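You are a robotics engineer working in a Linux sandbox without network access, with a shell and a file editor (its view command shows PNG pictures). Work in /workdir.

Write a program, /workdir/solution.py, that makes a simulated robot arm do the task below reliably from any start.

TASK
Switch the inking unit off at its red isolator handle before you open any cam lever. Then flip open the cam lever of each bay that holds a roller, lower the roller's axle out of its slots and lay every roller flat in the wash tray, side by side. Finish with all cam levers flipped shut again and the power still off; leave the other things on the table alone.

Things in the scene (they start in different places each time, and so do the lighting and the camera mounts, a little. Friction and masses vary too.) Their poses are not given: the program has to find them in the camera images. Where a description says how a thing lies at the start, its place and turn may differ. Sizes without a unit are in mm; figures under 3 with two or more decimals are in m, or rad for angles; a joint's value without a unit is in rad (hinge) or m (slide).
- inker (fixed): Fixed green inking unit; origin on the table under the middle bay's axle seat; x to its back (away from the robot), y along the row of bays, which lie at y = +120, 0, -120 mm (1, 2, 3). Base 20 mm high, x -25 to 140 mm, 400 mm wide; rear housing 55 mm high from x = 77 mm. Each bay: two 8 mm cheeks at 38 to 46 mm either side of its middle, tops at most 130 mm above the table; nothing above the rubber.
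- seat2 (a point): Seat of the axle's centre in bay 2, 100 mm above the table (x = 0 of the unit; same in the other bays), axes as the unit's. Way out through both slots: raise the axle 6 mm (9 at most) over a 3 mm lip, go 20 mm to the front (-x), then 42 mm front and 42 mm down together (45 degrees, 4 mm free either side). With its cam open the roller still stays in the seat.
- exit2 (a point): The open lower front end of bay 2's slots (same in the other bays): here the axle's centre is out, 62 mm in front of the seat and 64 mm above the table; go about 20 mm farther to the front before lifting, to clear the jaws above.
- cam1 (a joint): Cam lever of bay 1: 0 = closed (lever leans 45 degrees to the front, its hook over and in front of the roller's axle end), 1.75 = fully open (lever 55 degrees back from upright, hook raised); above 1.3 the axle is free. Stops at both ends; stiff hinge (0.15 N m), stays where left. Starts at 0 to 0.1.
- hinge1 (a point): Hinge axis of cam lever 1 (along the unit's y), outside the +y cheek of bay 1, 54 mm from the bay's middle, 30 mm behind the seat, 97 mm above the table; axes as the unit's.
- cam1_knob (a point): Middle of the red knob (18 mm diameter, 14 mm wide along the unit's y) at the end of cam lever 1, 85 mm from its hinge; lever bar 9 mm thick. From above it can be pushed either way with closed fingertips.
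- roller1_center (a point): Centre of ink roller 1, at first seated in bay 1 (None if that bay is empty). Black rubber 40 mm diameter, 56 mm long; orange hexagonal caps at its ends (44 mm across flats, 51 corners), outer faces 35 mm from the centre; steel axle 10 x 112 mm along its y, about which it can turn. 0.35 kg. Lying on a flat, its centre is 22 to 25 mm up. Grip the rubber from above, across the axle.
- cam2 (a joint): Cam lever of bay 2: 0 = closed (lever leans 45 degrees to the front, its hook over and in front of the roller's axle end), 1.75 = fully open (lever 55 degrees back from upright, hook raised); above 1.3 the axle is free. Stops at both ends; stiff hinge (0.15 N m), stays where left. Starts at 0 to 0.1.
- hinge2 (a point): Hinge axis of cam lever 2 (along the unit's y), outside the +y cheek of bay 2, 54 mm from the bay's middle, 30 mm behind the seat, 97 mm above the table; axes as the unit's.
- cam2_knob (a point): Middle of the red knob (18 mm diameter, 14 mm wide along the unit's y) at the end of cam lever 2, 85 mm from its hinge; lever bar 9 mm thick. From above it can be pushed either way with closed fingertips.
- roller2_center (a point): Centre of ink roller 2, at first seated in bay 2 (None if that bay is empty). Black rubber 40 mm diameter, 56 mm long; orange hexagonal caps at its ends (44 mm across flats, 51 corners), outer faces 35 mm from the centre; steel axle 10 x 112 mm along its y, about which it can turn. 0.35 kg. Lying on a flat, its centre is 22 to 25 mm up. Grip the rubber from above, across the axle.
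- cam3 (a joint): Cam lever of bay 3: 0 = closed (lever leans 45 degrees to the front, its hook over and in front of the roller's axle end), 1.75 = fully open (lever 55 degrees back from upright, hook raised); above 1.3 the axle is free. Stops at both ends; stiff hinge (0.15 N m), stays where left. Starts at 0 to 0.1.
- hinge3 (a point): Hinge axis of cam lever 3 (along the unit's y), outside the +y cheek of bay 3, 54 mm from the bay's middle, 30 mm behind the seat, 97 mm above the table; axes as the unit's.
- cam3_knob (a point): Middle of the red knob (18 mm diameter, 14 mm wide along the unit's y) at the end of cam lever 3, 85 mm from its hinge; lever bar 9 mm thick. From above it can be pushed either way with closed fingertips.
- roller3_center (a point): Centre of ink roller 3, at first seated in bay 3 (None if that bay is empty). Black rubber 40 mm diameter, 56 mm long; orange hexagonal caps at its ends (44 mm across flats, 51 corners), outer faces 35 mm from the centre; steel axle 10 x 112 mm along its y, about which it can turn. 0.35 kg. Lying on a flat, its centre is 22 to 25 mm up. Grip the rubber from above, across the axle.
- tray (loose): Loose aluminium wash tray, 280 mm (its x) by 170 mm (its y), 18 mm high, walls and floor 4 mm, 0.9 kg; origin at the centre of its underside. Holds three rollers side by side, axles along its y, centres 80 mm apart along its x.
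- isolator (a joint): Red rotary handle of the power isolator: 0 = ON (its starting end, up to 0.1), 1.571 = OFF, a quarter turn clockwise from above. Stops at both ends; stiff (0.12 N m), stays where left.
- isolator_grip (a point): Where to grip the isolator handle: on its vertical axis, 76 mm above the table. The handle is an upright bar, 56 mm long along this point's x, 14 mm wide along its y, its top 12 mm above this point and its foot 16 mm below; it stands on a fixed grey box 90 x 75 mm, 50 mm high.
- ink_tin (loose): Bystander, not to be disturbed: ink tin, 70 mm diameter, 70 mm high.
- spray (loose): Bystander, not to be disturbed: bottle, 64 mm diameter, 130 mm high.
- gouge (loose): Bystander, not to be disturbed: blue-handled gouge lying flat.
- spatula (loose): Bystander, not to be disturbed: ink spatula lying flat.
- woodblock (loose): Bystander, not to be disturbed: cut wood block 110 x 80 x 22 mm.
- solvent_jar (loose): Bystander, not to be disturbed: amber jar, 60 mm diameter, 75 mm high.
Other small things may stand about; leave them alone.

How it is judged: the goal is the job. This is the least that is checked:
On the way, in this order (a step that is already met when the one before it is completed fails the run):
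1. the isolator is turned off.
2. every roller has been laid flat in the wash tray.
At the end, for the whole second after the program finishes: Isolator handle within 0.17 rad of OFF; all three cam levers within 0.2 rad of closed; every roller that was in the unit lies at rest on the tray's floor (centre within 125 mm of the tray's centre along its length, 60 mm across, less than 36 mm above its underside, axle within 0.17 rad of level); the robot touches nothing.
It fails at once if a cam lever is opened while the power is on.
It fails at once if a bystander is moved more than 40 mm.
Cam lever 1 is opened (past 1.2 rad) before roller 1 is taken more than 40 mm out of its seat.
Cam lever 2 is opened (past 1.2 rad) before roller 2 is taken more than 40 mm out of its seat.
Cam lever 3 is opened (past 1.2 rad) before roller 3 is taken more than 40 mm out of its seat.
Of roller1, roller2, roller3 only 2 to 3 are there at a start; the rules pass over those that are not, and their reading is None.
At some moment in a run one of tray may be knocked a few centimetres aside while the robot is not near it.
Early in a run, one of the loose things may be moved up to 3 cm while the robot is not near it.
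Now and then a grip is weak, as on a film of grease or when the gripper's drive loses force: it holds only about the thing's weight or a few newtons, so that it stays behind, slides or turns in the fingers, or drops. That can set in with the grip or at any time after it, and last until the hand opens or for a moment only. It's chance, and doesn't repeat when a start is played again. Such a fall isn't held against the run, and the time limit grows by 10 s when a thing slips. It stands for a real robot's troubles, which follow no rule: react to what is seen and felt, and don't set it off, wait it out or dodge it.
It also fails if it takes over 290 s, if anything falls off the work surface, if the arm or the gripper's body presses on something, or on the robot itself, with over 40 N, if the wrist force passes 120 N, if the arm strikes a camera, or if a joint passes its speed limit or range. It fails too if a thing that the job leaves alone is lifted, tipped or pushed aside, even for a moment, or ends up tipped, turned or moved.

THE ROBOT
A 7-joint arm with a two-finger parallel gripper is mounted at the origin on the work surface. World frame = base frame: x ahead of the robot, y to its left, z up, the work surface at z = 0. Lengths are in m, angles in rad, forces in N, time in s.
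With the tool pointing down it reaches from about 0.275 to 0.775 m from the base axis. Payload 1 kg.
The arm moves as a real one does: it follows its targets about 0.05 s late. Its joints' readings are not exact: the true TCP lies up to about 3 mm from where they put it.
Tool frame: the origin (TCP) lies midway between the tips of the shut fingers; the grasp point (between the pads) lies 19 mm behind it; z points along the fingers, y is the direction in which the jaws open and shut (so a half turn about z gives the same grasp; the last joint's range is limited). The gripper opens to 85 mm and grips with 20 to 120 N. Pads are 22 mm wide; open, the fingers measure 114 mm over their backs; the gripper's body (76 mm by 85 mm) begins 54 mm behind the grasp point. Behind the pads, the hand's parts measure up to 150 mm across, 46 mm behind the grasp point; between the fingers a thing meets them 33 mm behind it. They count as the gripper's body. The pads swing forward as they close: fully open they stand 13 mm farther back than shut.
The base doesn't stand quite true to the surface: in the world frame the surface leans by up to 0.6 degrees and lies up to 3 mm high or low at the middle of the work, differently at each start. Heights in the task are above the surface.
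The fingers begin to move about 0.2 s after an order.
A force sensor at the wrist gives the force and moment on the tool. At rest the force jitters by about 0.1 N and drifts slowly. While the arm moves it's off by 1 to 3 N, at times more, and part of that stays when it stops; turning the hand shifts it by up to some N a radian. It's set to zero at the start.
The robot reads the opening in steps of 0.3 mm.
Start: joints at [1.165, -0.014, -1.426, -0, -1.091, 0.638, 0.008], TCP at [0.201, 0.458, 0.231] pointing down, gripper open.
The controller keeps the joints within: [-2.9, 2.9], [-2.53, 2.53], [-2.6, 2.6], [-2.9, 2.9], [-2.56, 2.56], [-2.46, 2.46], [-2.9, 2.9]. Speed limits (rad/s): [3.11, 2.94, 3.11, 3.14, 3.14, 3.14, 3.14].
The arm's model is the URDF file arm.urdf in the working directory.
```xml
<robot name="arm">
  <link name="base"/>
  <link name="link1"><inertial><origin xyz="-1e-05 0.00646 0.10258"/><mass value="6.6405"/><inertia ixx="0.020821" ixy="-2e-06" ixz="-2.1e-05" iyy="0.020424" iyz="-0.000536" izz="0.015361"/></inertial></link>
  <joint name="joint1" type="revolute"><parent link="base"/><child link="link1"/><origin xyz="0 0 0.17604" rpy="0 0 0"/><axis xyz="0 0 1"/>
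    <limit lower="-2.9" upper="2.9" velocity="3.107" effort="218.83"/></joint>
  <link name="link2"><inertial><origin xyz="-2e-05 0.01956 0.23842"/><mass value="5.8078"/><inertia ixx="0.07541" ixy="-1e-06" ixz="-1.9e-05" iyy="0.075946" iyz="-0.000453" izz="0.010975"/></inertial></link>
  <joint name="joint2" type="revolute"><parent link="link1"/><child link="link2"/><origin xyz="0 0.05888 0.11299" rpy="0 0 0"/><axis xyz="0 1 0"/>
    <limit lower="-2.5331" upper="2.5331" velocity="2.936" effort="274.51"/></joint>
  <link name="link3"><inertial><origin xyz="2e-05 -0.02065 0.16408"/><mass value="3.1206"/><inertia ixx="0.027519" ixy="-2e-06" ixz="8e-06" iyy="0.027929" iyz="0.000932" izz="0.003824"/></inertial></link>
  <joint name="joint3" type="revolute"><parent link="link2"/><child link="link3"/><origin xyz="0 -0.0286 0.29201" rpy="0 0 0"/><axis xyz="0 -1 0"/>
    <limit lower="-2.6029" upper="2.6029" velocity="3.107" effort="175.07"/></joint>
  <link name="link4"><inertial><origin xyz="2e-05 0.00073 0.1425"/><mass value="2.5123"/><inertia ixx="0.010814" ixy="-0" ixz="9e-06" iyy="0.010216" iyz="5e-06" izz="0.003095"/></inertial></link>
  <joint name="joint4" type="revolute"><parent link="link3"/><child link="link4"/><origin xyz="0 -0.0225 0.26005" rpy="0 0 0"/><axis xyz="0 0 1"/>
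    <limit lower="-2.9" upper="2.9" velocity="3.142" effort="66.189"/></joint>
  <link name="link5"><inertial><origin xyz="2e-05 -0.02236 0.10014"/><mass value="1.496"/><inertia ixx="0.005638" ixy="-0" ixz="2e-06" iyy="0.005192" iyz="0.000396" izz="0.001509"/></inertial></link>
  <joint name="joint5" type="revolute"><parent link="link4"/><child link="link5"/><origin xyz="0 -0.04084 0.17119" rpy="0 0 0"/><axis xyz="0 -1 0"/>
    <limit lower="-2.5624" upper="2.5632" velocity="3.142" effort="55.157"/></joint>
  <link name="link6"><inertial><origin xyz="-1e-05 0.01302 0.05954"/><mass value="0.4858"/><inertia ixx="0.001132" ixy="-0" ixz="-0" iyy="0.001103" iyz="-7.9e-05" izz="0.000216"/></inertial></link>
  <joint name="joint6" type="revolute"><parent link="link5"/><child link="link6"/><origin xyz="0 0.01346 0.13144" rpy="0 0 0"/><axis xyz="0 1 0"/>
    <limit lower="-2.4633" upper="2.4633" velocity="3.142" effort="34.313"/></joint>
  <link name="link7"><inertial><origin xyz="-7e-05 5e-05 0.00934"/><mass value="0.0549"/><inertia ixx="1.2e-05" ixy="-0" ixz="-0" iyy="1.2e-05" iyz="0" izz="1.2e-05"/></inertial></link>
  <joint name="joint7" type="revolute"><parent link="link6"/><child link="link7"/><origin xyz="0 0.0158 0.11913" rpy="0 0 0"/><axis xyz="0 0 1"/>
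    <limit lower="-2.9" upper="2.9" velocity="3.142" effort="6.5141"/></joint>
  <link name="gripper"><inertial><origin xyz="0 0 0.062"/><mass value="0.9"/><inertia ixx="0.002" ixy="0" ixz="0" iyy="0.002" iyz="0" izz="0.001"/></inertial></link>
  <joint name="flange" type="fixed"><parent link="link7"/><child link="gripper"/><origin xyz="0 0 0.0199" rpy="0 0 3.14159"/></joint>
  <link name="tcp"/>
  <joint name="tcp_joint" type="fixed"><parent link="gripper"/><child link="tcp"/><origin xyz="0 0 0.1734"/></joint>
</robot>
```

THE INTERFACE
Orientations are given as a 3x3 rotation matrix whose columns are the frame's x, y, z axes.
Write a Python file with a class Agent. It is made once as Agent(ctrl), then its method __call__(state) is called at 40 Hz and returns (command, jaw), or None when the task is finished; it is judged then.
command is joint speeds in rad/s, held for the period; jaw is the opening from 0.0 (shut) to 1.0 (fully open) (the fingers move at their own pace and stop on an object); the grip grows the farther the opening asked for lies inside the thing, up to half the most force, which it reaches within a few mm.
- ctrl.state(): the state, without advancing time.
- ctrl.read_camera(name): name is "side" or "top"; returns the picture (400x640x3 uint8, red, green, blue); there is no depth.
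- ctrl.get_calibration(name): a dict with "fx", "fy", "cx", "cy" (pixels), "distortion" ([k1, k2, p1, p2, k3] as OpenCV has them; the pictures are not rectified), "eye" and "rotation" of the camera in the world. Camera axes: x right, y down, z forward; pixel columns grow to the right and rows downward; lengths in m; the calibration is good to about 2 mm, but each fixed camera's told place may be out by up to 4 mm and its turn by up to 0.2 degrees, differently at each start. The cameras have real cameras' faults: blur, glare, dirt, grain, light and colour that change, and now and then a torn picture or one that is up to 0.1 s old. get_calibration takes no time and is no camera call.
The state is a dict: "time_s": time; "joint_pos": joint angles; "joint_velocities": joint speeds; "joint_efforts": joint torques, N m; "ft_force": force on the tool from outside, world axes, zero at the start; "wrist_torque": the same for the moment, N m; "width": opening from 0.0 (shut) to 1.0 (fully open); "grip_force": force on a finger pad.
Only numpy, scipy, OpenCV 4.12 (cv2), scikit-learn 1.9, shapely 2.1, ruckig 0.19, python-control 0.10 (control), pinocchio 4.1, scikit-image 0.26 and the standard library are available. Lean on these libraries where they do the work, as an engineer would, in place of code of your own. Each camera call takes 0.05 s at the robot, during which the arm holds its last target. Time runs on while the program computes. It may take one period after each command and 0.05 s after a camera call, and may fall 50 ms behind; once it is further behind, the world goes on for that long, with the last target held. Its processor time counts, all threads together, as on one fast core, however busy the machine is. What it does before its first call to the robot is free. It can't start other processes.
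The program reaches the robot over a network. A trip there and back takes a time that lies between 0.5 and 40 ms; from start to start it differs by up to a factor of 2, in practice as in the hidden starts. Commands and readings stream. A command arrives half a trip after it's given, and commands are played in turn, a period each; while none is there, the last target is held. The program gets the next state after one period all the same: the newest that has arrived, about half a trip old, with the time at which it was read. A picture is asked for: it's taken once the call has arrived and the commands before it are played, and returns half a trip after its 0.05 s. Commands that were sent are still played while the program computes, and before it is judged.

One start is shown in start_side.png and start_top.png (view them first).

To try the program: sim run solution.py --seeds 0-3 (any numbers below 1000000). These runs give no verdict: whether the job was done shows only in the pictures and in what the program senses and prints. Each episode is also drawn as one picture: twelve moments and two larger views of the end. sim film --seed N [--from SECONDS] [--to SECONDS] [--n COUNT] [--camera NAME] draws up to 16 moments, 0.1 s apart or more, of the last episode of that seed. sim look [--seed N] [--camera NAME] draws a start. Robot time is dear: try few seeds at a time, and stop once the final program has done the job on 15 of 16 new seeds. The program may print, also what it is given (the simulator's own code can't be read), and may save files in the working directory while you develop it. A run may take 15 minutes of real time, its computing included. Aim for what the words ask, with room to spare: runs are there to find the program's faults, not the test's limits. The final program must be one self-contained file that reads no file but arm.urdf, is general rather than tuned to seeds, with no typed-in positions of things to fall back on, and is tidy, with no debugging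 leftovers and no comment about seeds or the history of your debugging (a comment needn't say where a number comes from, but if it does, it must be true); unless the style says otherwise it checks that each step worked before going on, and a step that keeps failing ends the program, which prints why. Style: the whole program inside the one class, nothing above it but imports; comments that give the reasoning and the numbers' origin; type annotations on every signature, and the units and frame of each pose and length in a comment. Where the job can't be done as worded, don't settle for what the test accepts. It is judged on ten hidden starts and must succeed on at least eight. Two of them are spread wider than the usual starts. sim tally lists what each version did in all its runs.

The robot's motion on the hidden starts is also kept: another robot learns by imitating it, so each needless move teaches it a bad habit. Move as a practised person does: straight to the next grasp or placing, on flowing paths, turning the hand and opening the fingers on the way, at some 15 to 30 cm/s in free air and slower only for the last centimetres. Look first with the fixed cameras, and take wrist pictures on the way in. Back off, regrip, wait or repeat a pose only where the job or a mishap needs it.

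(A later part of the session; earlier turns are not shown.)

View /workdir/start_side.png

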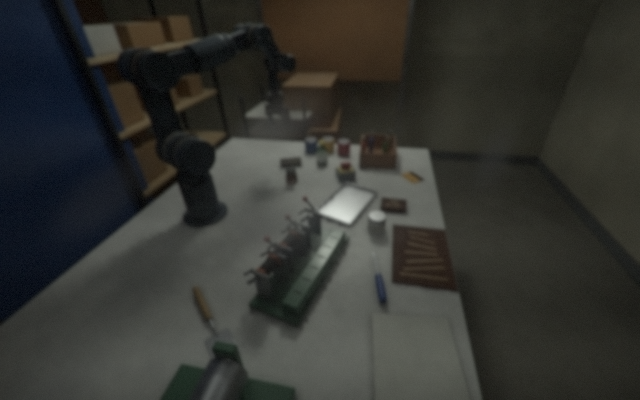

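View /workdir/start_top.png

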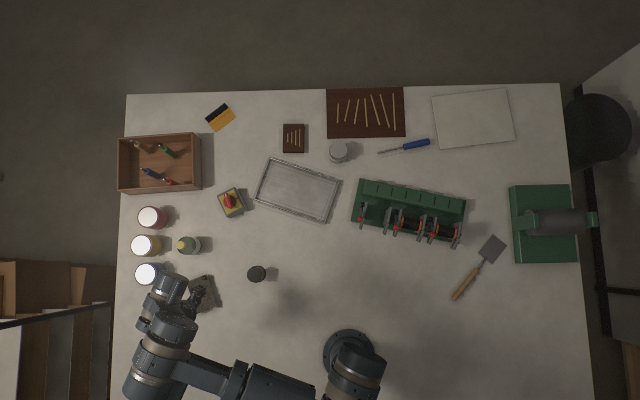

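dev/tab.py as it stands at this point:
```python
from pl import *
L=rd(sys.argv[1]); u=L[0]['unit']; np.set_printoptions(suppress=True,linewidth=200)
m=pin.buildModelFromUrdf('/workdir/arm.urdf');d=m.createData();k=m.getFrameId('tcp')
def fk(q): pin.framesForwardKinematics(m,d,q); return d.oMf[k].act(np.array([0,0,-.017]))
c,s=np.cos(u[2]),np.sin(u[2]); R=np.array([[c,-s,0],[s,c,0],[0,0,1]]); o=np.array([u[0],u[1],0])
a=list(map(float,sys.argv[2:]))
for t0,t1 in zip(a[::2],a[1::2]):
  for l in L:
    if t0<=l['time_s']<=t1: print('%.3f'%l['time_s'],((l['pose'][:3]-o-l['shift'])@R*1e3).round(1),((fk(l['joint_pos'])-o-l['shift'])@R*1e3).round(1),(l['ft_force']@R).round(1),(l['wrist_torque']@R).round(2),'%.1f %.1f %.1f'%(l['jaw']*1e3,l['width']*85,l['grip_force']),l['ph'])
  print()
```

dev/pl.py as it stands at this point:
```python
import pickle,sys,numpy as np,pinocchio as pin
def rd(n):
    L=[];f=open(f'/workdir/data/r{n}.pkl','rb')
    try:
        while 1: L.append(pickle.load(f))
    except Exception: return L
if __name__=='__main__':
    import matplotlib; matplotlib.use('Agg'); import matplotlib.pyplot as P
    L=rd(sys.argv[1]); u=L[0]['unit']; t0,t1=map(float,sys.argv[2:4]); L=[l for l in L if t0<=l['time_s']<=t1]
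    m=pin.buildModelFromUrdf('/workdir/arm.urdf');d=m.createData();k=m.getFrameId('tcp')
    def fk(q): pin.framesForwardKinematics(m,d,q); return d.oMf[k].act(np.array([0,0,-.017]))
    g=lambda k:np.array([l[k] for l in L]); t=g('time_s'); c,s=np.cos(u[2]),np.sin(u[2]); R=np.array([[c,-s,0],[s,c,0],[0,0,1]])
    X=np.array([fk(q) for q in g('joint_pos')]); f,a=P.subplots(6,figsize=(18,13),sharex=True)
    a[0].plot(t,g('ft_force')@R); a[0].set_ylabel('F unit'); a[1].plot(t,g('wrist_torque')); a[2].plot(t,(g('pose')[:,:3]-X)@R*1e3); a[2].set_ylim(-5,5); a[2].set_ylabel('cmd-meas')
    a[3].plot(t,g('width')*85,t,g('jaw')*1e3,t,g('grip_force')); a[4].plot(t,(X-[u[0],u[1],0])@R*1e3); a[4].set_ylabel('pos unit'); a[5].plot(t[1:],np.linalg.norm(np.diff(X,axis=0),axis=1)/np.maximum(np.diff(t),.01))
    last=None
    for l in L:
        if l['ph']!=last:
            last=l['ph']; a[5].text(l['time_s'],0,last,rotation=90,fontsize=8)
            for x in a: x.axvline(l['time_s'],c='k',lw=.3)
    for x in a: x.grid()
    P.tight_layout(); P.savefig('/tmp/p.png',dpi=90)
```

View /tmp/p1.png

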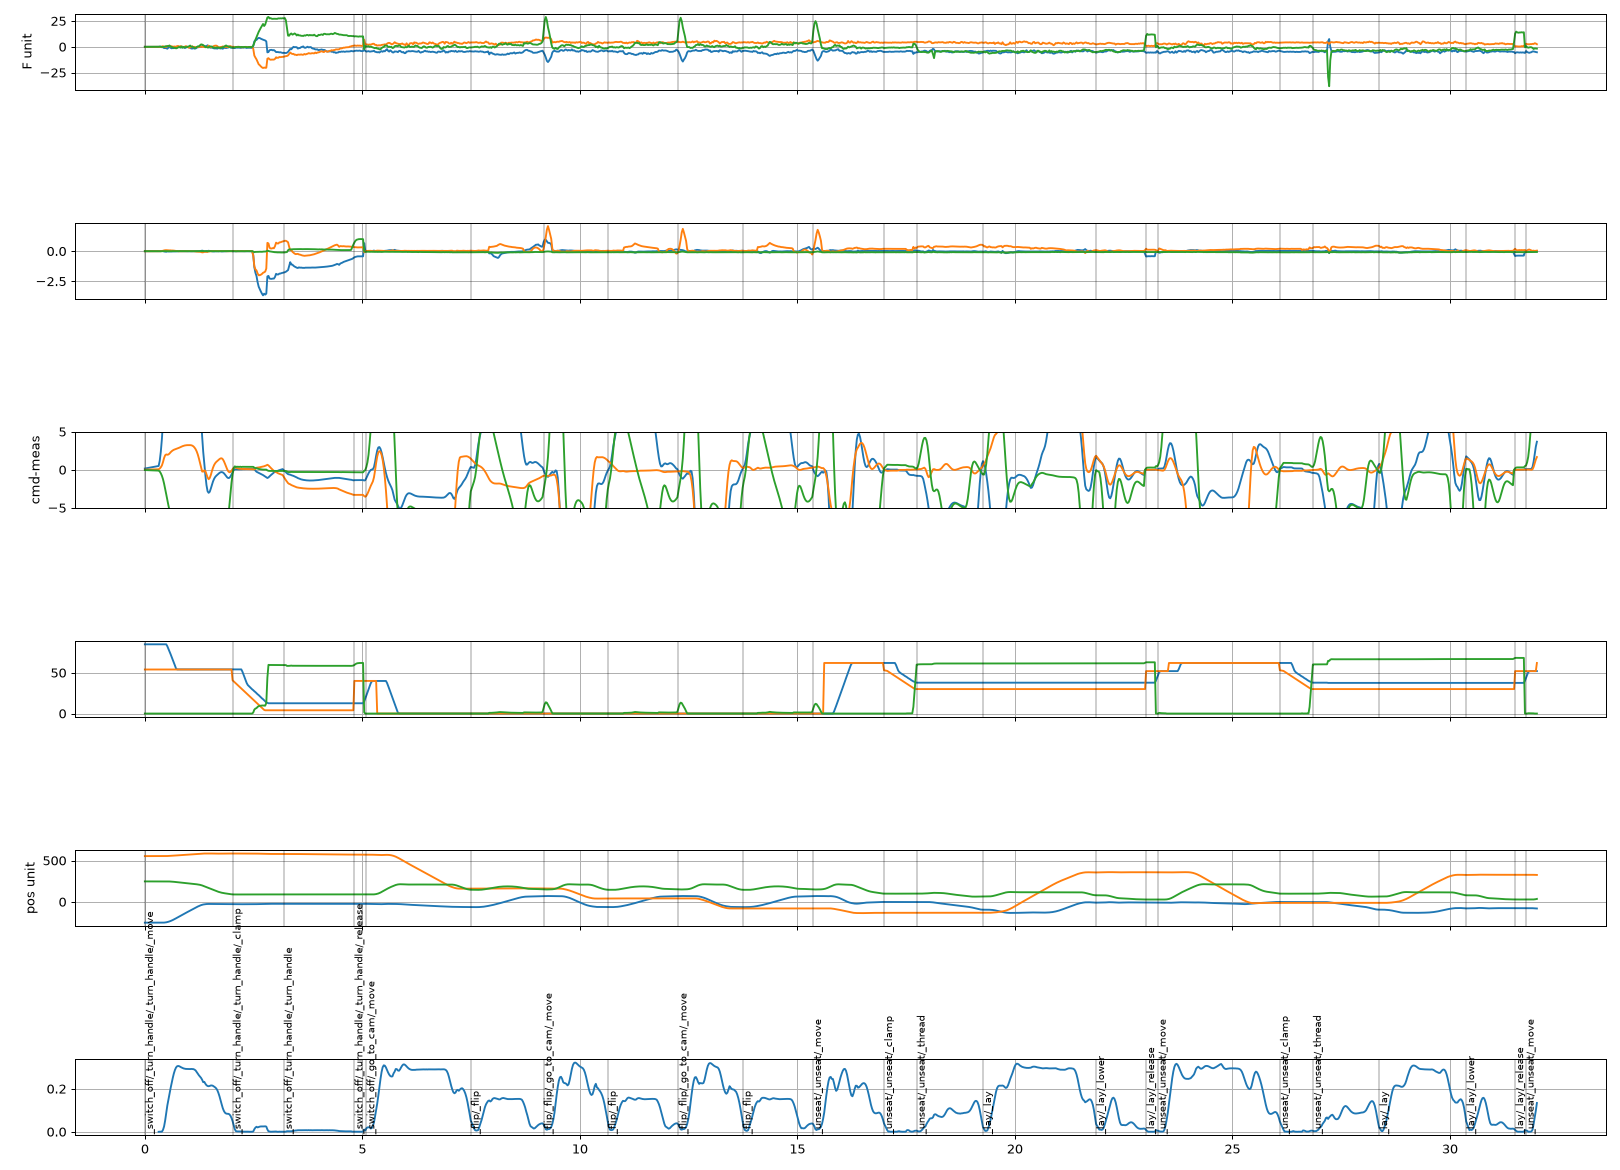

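```bash
cd /workdir/dev; sed -i "s/a\[5\].text(l\['time_s'\],0,last,/a[5].text(l['time_s'],0,'\/'.join(last.split('\/')[-1:]),/" pl.py; python tab.py 1 8.6 9.35 26.6 27.5 42.0 42.85 | cut -c1-150| sed 's/ _.*//'; python pl.py 1 36 49
```

View /tmp/p.png

View /workdir/pics/film_23_1.png

```text
8.617 [ 58.8 174.  167.5] [ 52.7 176.4 176.6] [-5.4  4.9  1.2] [ 0.01  0.27 -0.1 ] 0.0 -0.0 0.8
8.642 [ 60.8 174.  165.1] [ 55.7 176.4 174.3] [-5.9  4.3  1.8] [ 0.01  0.26 -0.09] 0.0 -0.0 0.8
8.667 [ 62.4 174.  163.1] [ 58.5 176.4 171.8] [-5.7  4.5  1.4] [ 0.01  0.24 -0.09] 0.0 -0.0 0.8
8.692 [ 63.6 174.  161.4] [ 60.8 176.4 169.1] [-5.2  4.1  0.9] [ 0.02  0.21 -0.09] 0.0 -0.0 0.8
8.717 [ 64.5 174.  160. ] [ 62.7 176.4 166.5] [-4.1  4.4  3.7] [ 0.05 -0.01 -0.09] 0.0 -0.0 1.4
8.742 [ 65.2 174.  158.8] [ 64.1 176.3 164.1] [-3.4  4.1  3.2] [ 0.07 -0.05 -0.08] 0.0 -0.0 1.4
8.767 [ 65.8 174.  157.9] [ 65.1 176.2 161.9] [-3.   4.6  3.6] [ 0.1  -0.07 -0.08] 0.0 -0.0 1.4
8.792 [ 66.2 174.  157.1] [ 65.5 176.  160. ] [-3.   4.9  3.1] [ 0.12 -0.08 -0.09] 0.0 -0.0 1.3
8.817 [ 66.6 174.  156.4] [ 65.7 175.8 158.6] [-3.8  4.2  3.2] [ 0.13 -0.06 -0.09] 0.0 -0.0 1.3
8.842 [ 67.  174.  155.7] [ 65.9 175.7 157.7] [-3.9  4.4  3.6] [ 0.14 -0.05 -0.09] 0.0 -0.0 1.3
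8.867 [ 67.3 174.  155.1] [ 66.3 175.6 157.2] [-4.5  5.   3.6] [ 0.22 -0.04 -0.08] 0.0 -0.0 1.3
8.892 [ 67.7 174.  154.4] [ 66.7 175.6 156.9] [-4.6  5.2  3.1] [ 0.29  0.05 -0.08] 0.0 -0.0 1.3
8.917 [ 68.  174.  153.7] [ 67.1 175.5 156.6] [-5.6  6.1  2.4] [ 0.35  0.16 -0.08] 0.0 -0.0 1.2
8.942 [ 68.4 174.  153.1] [ 67.4 175.4 156.4] [-5.8  6.2  2.3] [ 0.43  0.23 -0.07] 0.0 -0.0 1.2
8.967 [ 68.7 174.  152.4] [ 67.7 175.3 156.1] [-5.7  6.5  2.2] [ 0.51  0.26 -0.06] 0.0 -0.0 1.2
8.992 [ 69.1 174.  151.8] [ 68.1 175.3 155.7] [-5.6  7.1  2.1] [ 0.57  0.25 -0.06] 0.0 -0.0 1.2
9.017 [ 69.5 174.  151.1] [ 68.5 175.2 155.2] [-5.6  6.7  2. ] [ 0.57  0.24 -0.07] 0.0 -0.0 1.2
9.042 [ 69.8 174.  150.4] [ 69.  175.2 154.6] [-5.1  6.9  2.2] [ 0.59  0.18 -0.06] 0.0 -0.0 1.3
9.067 [ 70.2 174.  149.8] [ 69.5 175.1 153.9] [-4.8  6.6  2.8] [ 0.49  0.12 -0.07] 0.0 -0.0 1.3
9.092 [ 70.5 174.  149.1] [ 70.  175.  153.1] [-4.3  6.1  3. ] [ 0.44  0.02 -0.07] 0.0 -0.0 1.3
9.117 [ 70.9 174.  148.5] [ 70.5 174.9 152.2] [-4.1  5.8  3.7] [ 0.37 -0.05 -0.08] 0.0 -0.0 1.3
9.142 [ 71.2 174.  147.8] [ 70.9 174.8 151.4] [-3.7  5.9  5.1] [ 0.37 -0.08 -0.08] 0.0 0.0 1.9
9.167 [ 71.2 174.  147.9] [ 71.3 174.8 150.6] [-5.5  7.5 15.4] [ 0.78  0.14 -0.06] 0.0 -0.0 6.8
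9.192 [ 71.2 174.  148.3] [ 71.7 174.8 150.1] [-7.6  8.7 25.3] [ 1.01  0.56 -0.04] 0.0 -0.0 11.6
9.217 [ 71.2 174.  149. ] [ 71.9 174.8 149.9] [-10.4   9.   28.9] [ 1.05  1.08 -0.03] 0.0 -0.0 13.8
9.242 [ 71.2 174.  150.2] [ 72.1 174.8 150.1] [-13.6   8.9  25.5] [ 0.98  1.7  -0.02] 0.0 -0.0 13.3
9.267 [ 71.2 174.  152. ] [ 72.2 174.8 150.4] [-14.8   8.6  18.9] [ 0.89  2.01 -0.02] 0.0 -0.0 10.8
9.292 [ 71.2 174.  154.5] [ 72.  174.8 150.7] [-13.4   9.   14.4] [ 0.86  1.69 -0.03] 0.0 -0.0 8.6
9.317 [ 71.2 174.  157.6] [ 71.8 174.8 151. ] [-11.4   8.4   9.2] [ 0.79  1.34 -0.04] 0.0 -0.0 5.9
9.342 [ 71.2 174.  161.4] [ 71.6 174.7 151.6] [-9.5  7.4  3.3] [ 0.65  0.97 -0.04] 0.0 -0.0 3.0

26.600 [  0.  -0. 100.] [-0.2  0.1 99.1] [-4.4  4.3 -0.8] [ 0.05  0.1  -0.09] 37.4 45.5 0.3
26.625 [  0.  -0. 100.] [-0.   0.1 99.2] [-4.6  4.  -0.6] [ 0.03  0.15 -0.09] 36.5 44.7 0.1
26.650 [  0.  -0. 100.] [ 0.1  0.1 99.2] [-4.5  4.1 -0.3] [ 0.04  0.14 -0.09] 35.6 43.6 0.1
26.675 [  0.  -0. 100.] [ 0.2  0.1 99.3] [-4.4  4.  -0.3] [ 0.05  0.12 -0.09] 34.7 42.8 0.1
26.700 [  0.  -0. 100.] [ 0.2  0.1 99.3] [-4.6  4.1 -0.5] [ 0.04  0.16 -0.09] 33.9 42.0 0.1
26.725 [  0.  -0. 100.] [ 0.2  0.1 99.3] [-4.5  4.1 -0.5] [ 0.04  0.14 -0.08] 33.0 41.0 0.1
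26.750 [  0.  -0. 100.] [ 0.3  0.1 99.3] [-4.8  4.  -0.7] [ 0.05  0.16 -0.09] 32.1 40.2 0.1
26.775 [  0.  -0. 100.] [ 0.3  0.1 99.4] [-6.1  3.9  1. ] [ 0.05  0.31 -0.09] 31.2 39.4 8.2
26.800 [  0.  -0. 100.] [ 0.3  0.  99.5] [-5.6  4.   0.9] [ 0.07  0.24 -0.08] 30.4 38.9 25.6
26.825 [  0.  -0. 100.] [ 0.4  0.  99.6] [-5.1  4.1 -0.2] [ 0.06  0.25 -0.08] 30.0 38.4 44.2
26.850 [  0.1  -0.  100.1] [ 0.5  0.  99.7] [-4.8  4.2 -1.2] [ 0.05  0.26 -0.08] 30.0 37.8 60.1
26.875 [  0.1  -0.  100.4] [ 0.5  0.  99.8] [-5.2  4.3 -2.9] [ 0.06  0.34 -0.08] 30.0 37.8 60.3
26.900 [  0.1  -0.  101. ] [ 0.5  0.  99.9] [-4.7  4.3 -3.1] [ 0.04  0.32 -0.09] 30.0 37.8 60.3
26.925 [  0.1  -0.  101.7] [ 0.5  0.  99.9] [-4.8  4.2 -3.2] [ 0.03  0.34 -0.08] 30.0 37.8 60.3
26.950 [  0.1  -0.  102.7] [  0.6  -0.  100.1] [-4.7  4.3 -3.7] [ 0.03  0.34 -0.09] 30.0 37.8 60.3
26.975 [  0.   -0.  103.7] [  0.6  -0.  100.3] [-5.   4.3 -3.9] [ 0.03  0.34 -0.09] 30.0 37.8 60.3
27.000 [ -0.1  -0.  104.7] [  0.8  -0.1 100.7] [-4.6  4.1 -3.7] [ 0.03  0.34 -0.09] 30.0 37.8 60.3
27.025 [ -0.6  -0.  105.5] [  0.9  -0.1 101.2] [-4.   4.3 -4. ] [ 0.01  0.28 -0.09] 30.0 37.8 60.3
27.050 [ -1.5   0.  106.1] [  0.8  -0.1 101.8] [-4.3  4.4 -3.5] [ 0.01  0.29 -0.09] 30.0 37.8 60.3
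27.075 [ -2.7  -0.  106.4] [  0.3   0.1 102.6] [-4.3  4.4 -3.9] [ 0.02  0.31 -0.09] 30.0 37.8 60.3
27.100 [ -4.1  -0.  106.5] [ -0.3   0.4 103.6] [-4.7  3.8 -3.8] [ 0.02  0.32 -0.08] 30.0 37.8 60.3
27.125 [ -5.6  -0.  106.5] [ -0.8   0.6 104.7] [-5.3  3.9 -4.4] [ 0.04  0.39 -0.08] 30.0 37.8 60.3
27.150 [ -7.1   0.  106.5] [ -1.1   0.7 106.3] [-4.3  3.8 -3.7] [ 0.06  0.3  -0.08] 30.0 37.8 60.3
27.175 [ -8.6  -0.  106.5] [ -1.6   0.6 107.9] [-4.   4.6 -3.3] [ 0.05  0.26 -0.08] 30.0 37.8 60.3
27.200 [-10.1   0.  106.5] [ -2.4   0.5 109.1] [  5.3   3.8 -29.1] [ 0.09  0.15 -0.07] 30.0 37.6 64.6
27.225 [-11.6   0.  106.5] [ -4.    0.6 109.3] [  7.6   2.7 -38.1] [-0.17 -0.05 -0.13] 30.0 37.6 64.5
27.250 [-13.1   0.  106.5] [ -5.8   0.7 109.2] [ -0.1   4.3 -13.2] [ 0.05  0.03 -0.07] 30.0 37.6 66.1
27.275 [-14.6  -0.  106.5] [ -7.8   0.8 109. ] [-3.7  4.5 -4.8] [ 0.07  0.32 -0.08] 30.0 37.6 66.6
27.300 [-16.2   0.  106.3] [ -9.7   0.9 108.8] [-5.   4.4 -3.9] [ 0.05  0.37 -0.08] 30.0 37.6 66.6
27.325 [-17.8   0.  106. ] [-11.5   0.8 108.8] [-4.8  4.2 -4. ] [ 0.05  0.37 -0.07] 30.0 37.6 66.5
27.350 [-19.5  -0.  105.4] [-13.1   0.7 108.9] [-4.8  4.3 -4.1] [ 0.08  0.36 -0.07] 30.0 37.6 66.5
27.375 [-21.2  -0.  104.5] [-14.6   0.5 108.9] [-4.7  4.6 -4.2] [ 0.08  0.33 -0.08] 30.0 37.6 66.5
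27.400 [-22.9  -0.  103.3] [-16.    0.3 108.8] [-4.4  4.7 -3.2] [ 0.04  0.32 -0.09] 30.0 37.6 66.5
27.425 [-24.5  -0.  101.9] [-17.5   0.1 108.5] [-4.3  4.4 -2.8] [ 0.03  0.31 -0.08] 30.0 37.6 66.6
27.450 [-26.1  -0.  100.3] [-19.   -0.1 107.8] [-4.3  4.4 -3.7] [ 0.02  0.31 -0.09] 30.0 37.6 66.6
27.475 [-27.7  -0.   98.8] [-20.6  -0.3 106.8] [-4.7  4.1 -3.1] [ 0.02  0.3  -0.09] 30.0 37.6 66.6
27.500 [-29.3  -0.   97.2] [-22.3  -0.4 105.4] [-4.8  3.9 -2.7] [ 0.02  0.3  -0.09] 30.0 37.6 66.6

42.000 [ 97.5 174.  168.8] [107.9 173.4 160.7] [-2.3  5.3 -0.6] [ 0.12 -0.3  -0.09] 0.0 -0.0 0.8
42.025 [ 94.5 174.  171.1] [105.  173.2 163.6] [-2.3  5.6 -1.1] [ 0.18 -0.3  -0.11] 0.0 -0.0 0.8
42.050 [ 91.4 174.  173.2] [102.1 172.9 166.3] [-2.1  5.3 -0.5] [ 0.22 -0.3  -0.11] 0.0 -0.0 0.9
42.075 [ 88.2 174.  175.1] [ 99.1 172.7 168.8] [-3.3  4.5 -0.1] [ 0.22 -0.3  -0.11] 0.0 -0.0 0.9
42.100 [ 84.9 174.  176.9] [ 96.1 172.5 171.1] [-2.9  5.  -0.4] [ 0.23 -0.3  -0.11] 0.0 -0.0 0.9
42.125 [ 81.6 174.  178.6] [ 93.1 172.3 173.3] [-3.   5.2 -0.5] [ 0.23 -0.31 -0.11] 0.0 -0.0 0.9
42.150 [ 78.1 174.  180. ] [ 90.  172.2 175.3] [-2.4  5.6 -0.1] [ 0.25 -0.31 -0.11] 0.0 -0.0 0.9
42.175 [ 74.6 174.  181.3] [ 86.7 172.1 177.1] [-2.2  5.4 -0.3] [ 0.26 -0.32 -0.11] 0.0 -0.0 0.9
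42.200 [ 71.  174.  182.4] [ 83.4 172.1 178.8] [-2.3  5.4 -0.3] [ 0.31 -0.34 -0.12] 0.0 -0.0 0.9
42.225 [ 67.4 174.  183.4] [ 80.  172.1 180.3] [-2.4  5.6  0.3] [ 0.33 -0.36 -0.12] 0.0 -0.0 1.0
42.250 [ 63.7 174.  184.2] [ 76.6 172.1 181.6] [-1.4  5.8  0.8] [ 0.31 -0.39 -0.12] 0.0 -0.0 1.1
42.275 [ 60.  174.  184.8] [ 73.2 172.1 182.8] [-0.4  5.5  2. ] [ 0.28 -0.41 -0.11] 0.0 -0.0 1.3
42.300 [ 56.3 174.  185.2] [ 69.7 172.1 183.9] [-0.4  5.   2.4] [ 0.24 -0.43 -0.11] 0.0 -0.0 1.4
42.325 [ 52.6 174.  185.5] [ 66.1 172.1 184.8] [-0.4  5.2  3.1] [ 0.21 -0.45 -0.11] 0.0 -0.0 1.4
42.350 [ 48.9 174.  185.7] [ 62.6 172.2 185.5] [-0.9  5.1  3.9] [ 0.18 -0.45 -0.11] 0.0 -0.0 1.5
42.375 [ 45.1 174.  185.7] [ 58.9 172.2 186.2] [-1.2  5.   3.6] [ 0.14 -0.42 -0.1 ] 0.0 -0.0 1.4
42.400 [ 41.4 174.  185.5] [ 55.2 172.2 186.6] [-1.9  4.   3.4] [ 0.1  -0.39 -0.1 ] 0.0 -0.0 1.3
42.425 [ 37.6 174.  185.1] [ 51.4 172.2 186.8] [-2.1  4.9  3. ] [ 0.08 -0.37 -0.1 ] 0.0 -0.0 1.2
42.450 [ 33.9 174.  184.6] [ 47.6 172.2 186.8] [-1.5  4.3  3. ] [ 0.06 -0.34 -0.1 ] 0.0 -0.0 1.2
42.475 [ 30.3 174.  183.9] [ 43.8 172.2 186.6] [-1.2  3.4  2.3] [ 0.06 -0.33 -0.1 ] 0.0 -0.0 1.1
42.500 [ 26.6 174.  183. ] [ 40.  172.2 186.3] [-1.7  3.   2.7] [ 0.04 -0.31 -0.1 ] 0.0 -0.0 1.0
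42.525 [ 23.1 174.  181.9] [ 36.2 172.2 185.7] [-1.3  4.6  2.8] [ 0.04 -0.3  -0.09] 0.0 -0.0 1.0
42.550 [ 19.6 174.  180.5] [ 32.5 172.2 185. ] [-2.1  4.9  2.7] [ 0.03 -0.28 -0.09] 0.0 -0.0 1.0
42.575 [ 16.2 174.  179. ] [ 28.8 172.2 184.1] [-2.4  5.   3. ] [ 0.02 -0.26 -0.09] 0.0 -0.0 0.9
42.600 [ 13.  174.  177.3] [ 25.2 172.2 183. ] [-2.5  4.3  2.7] [ 0.01 -0.26 -0.09] 0.0 -0.0 0.9
42.625 [ 10.1 174.  175.5] [ 21.6 172.2 181.6] [-2.4  3.8  2.5] [ 0.01 -0.25 -0.1 ] 0.0 -0.0 0.9
42.650 [  7.6 174.  173.8] [ 18.2 172.2 180.1] [-2.9  4.2  2.1] [ 0.02 -0.24 -0.09] 0.0 -0.0 0.9
42.675 [  7.7 174.  173.9] [ 14.9 172.2 178.4] [-3.3  4.3  2.5] [ 0.02 -0.23 -0.09] 0.0 -0.0 0.8
42.700 [  7.8 174.  174.2] [ 11.8 172.2 176.6] [-2.6  4.3  1.5] [ 0.02 -0.19 -0.1 ] 0.0 -0.0 0.8
42.725 [  8.1 174.  174.8] [  9.  172.2 174.9] [-3.7  4.2  2.2] [ 0.06 -0.15 -0.09] 0.0 -0.0 0.8
42.750 [  8.7 174.  175.9] [  6.8 172.2 173.7] [-4.4  4.7  0.7] [ 0.1  -0.11 -0.1 ] 0.0 -0.0 0.8
42.775 [  9.4 174.  177.6] [  5.9 172.2 173.2] [-4.6  3.8 -0.4] [ 0.04 -0.1  -0.1 ] 0.0 -0.0 0.7
42.800 [ 10.5 174.  179.8] [  6.1 172.3 173.4] [-5.6  3.5 -1.2] [ 0.02  0.13 -0.09] 0.0 -0.0 0.0
42.825 [ 11.9 174.  182.6] [  6.8 172.5 174.4] [-4.7  3.9 -1.1] [ 0.02  0.06 -0.09] 0.0 -0.0 0.0
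42.850 [ 13.5 174.  186. ] [  7.6 172.6 176. ] [-5.   3.8 -1. ] [ 0.02  0.05 -0.09] 0.0 0.0 0.0
```

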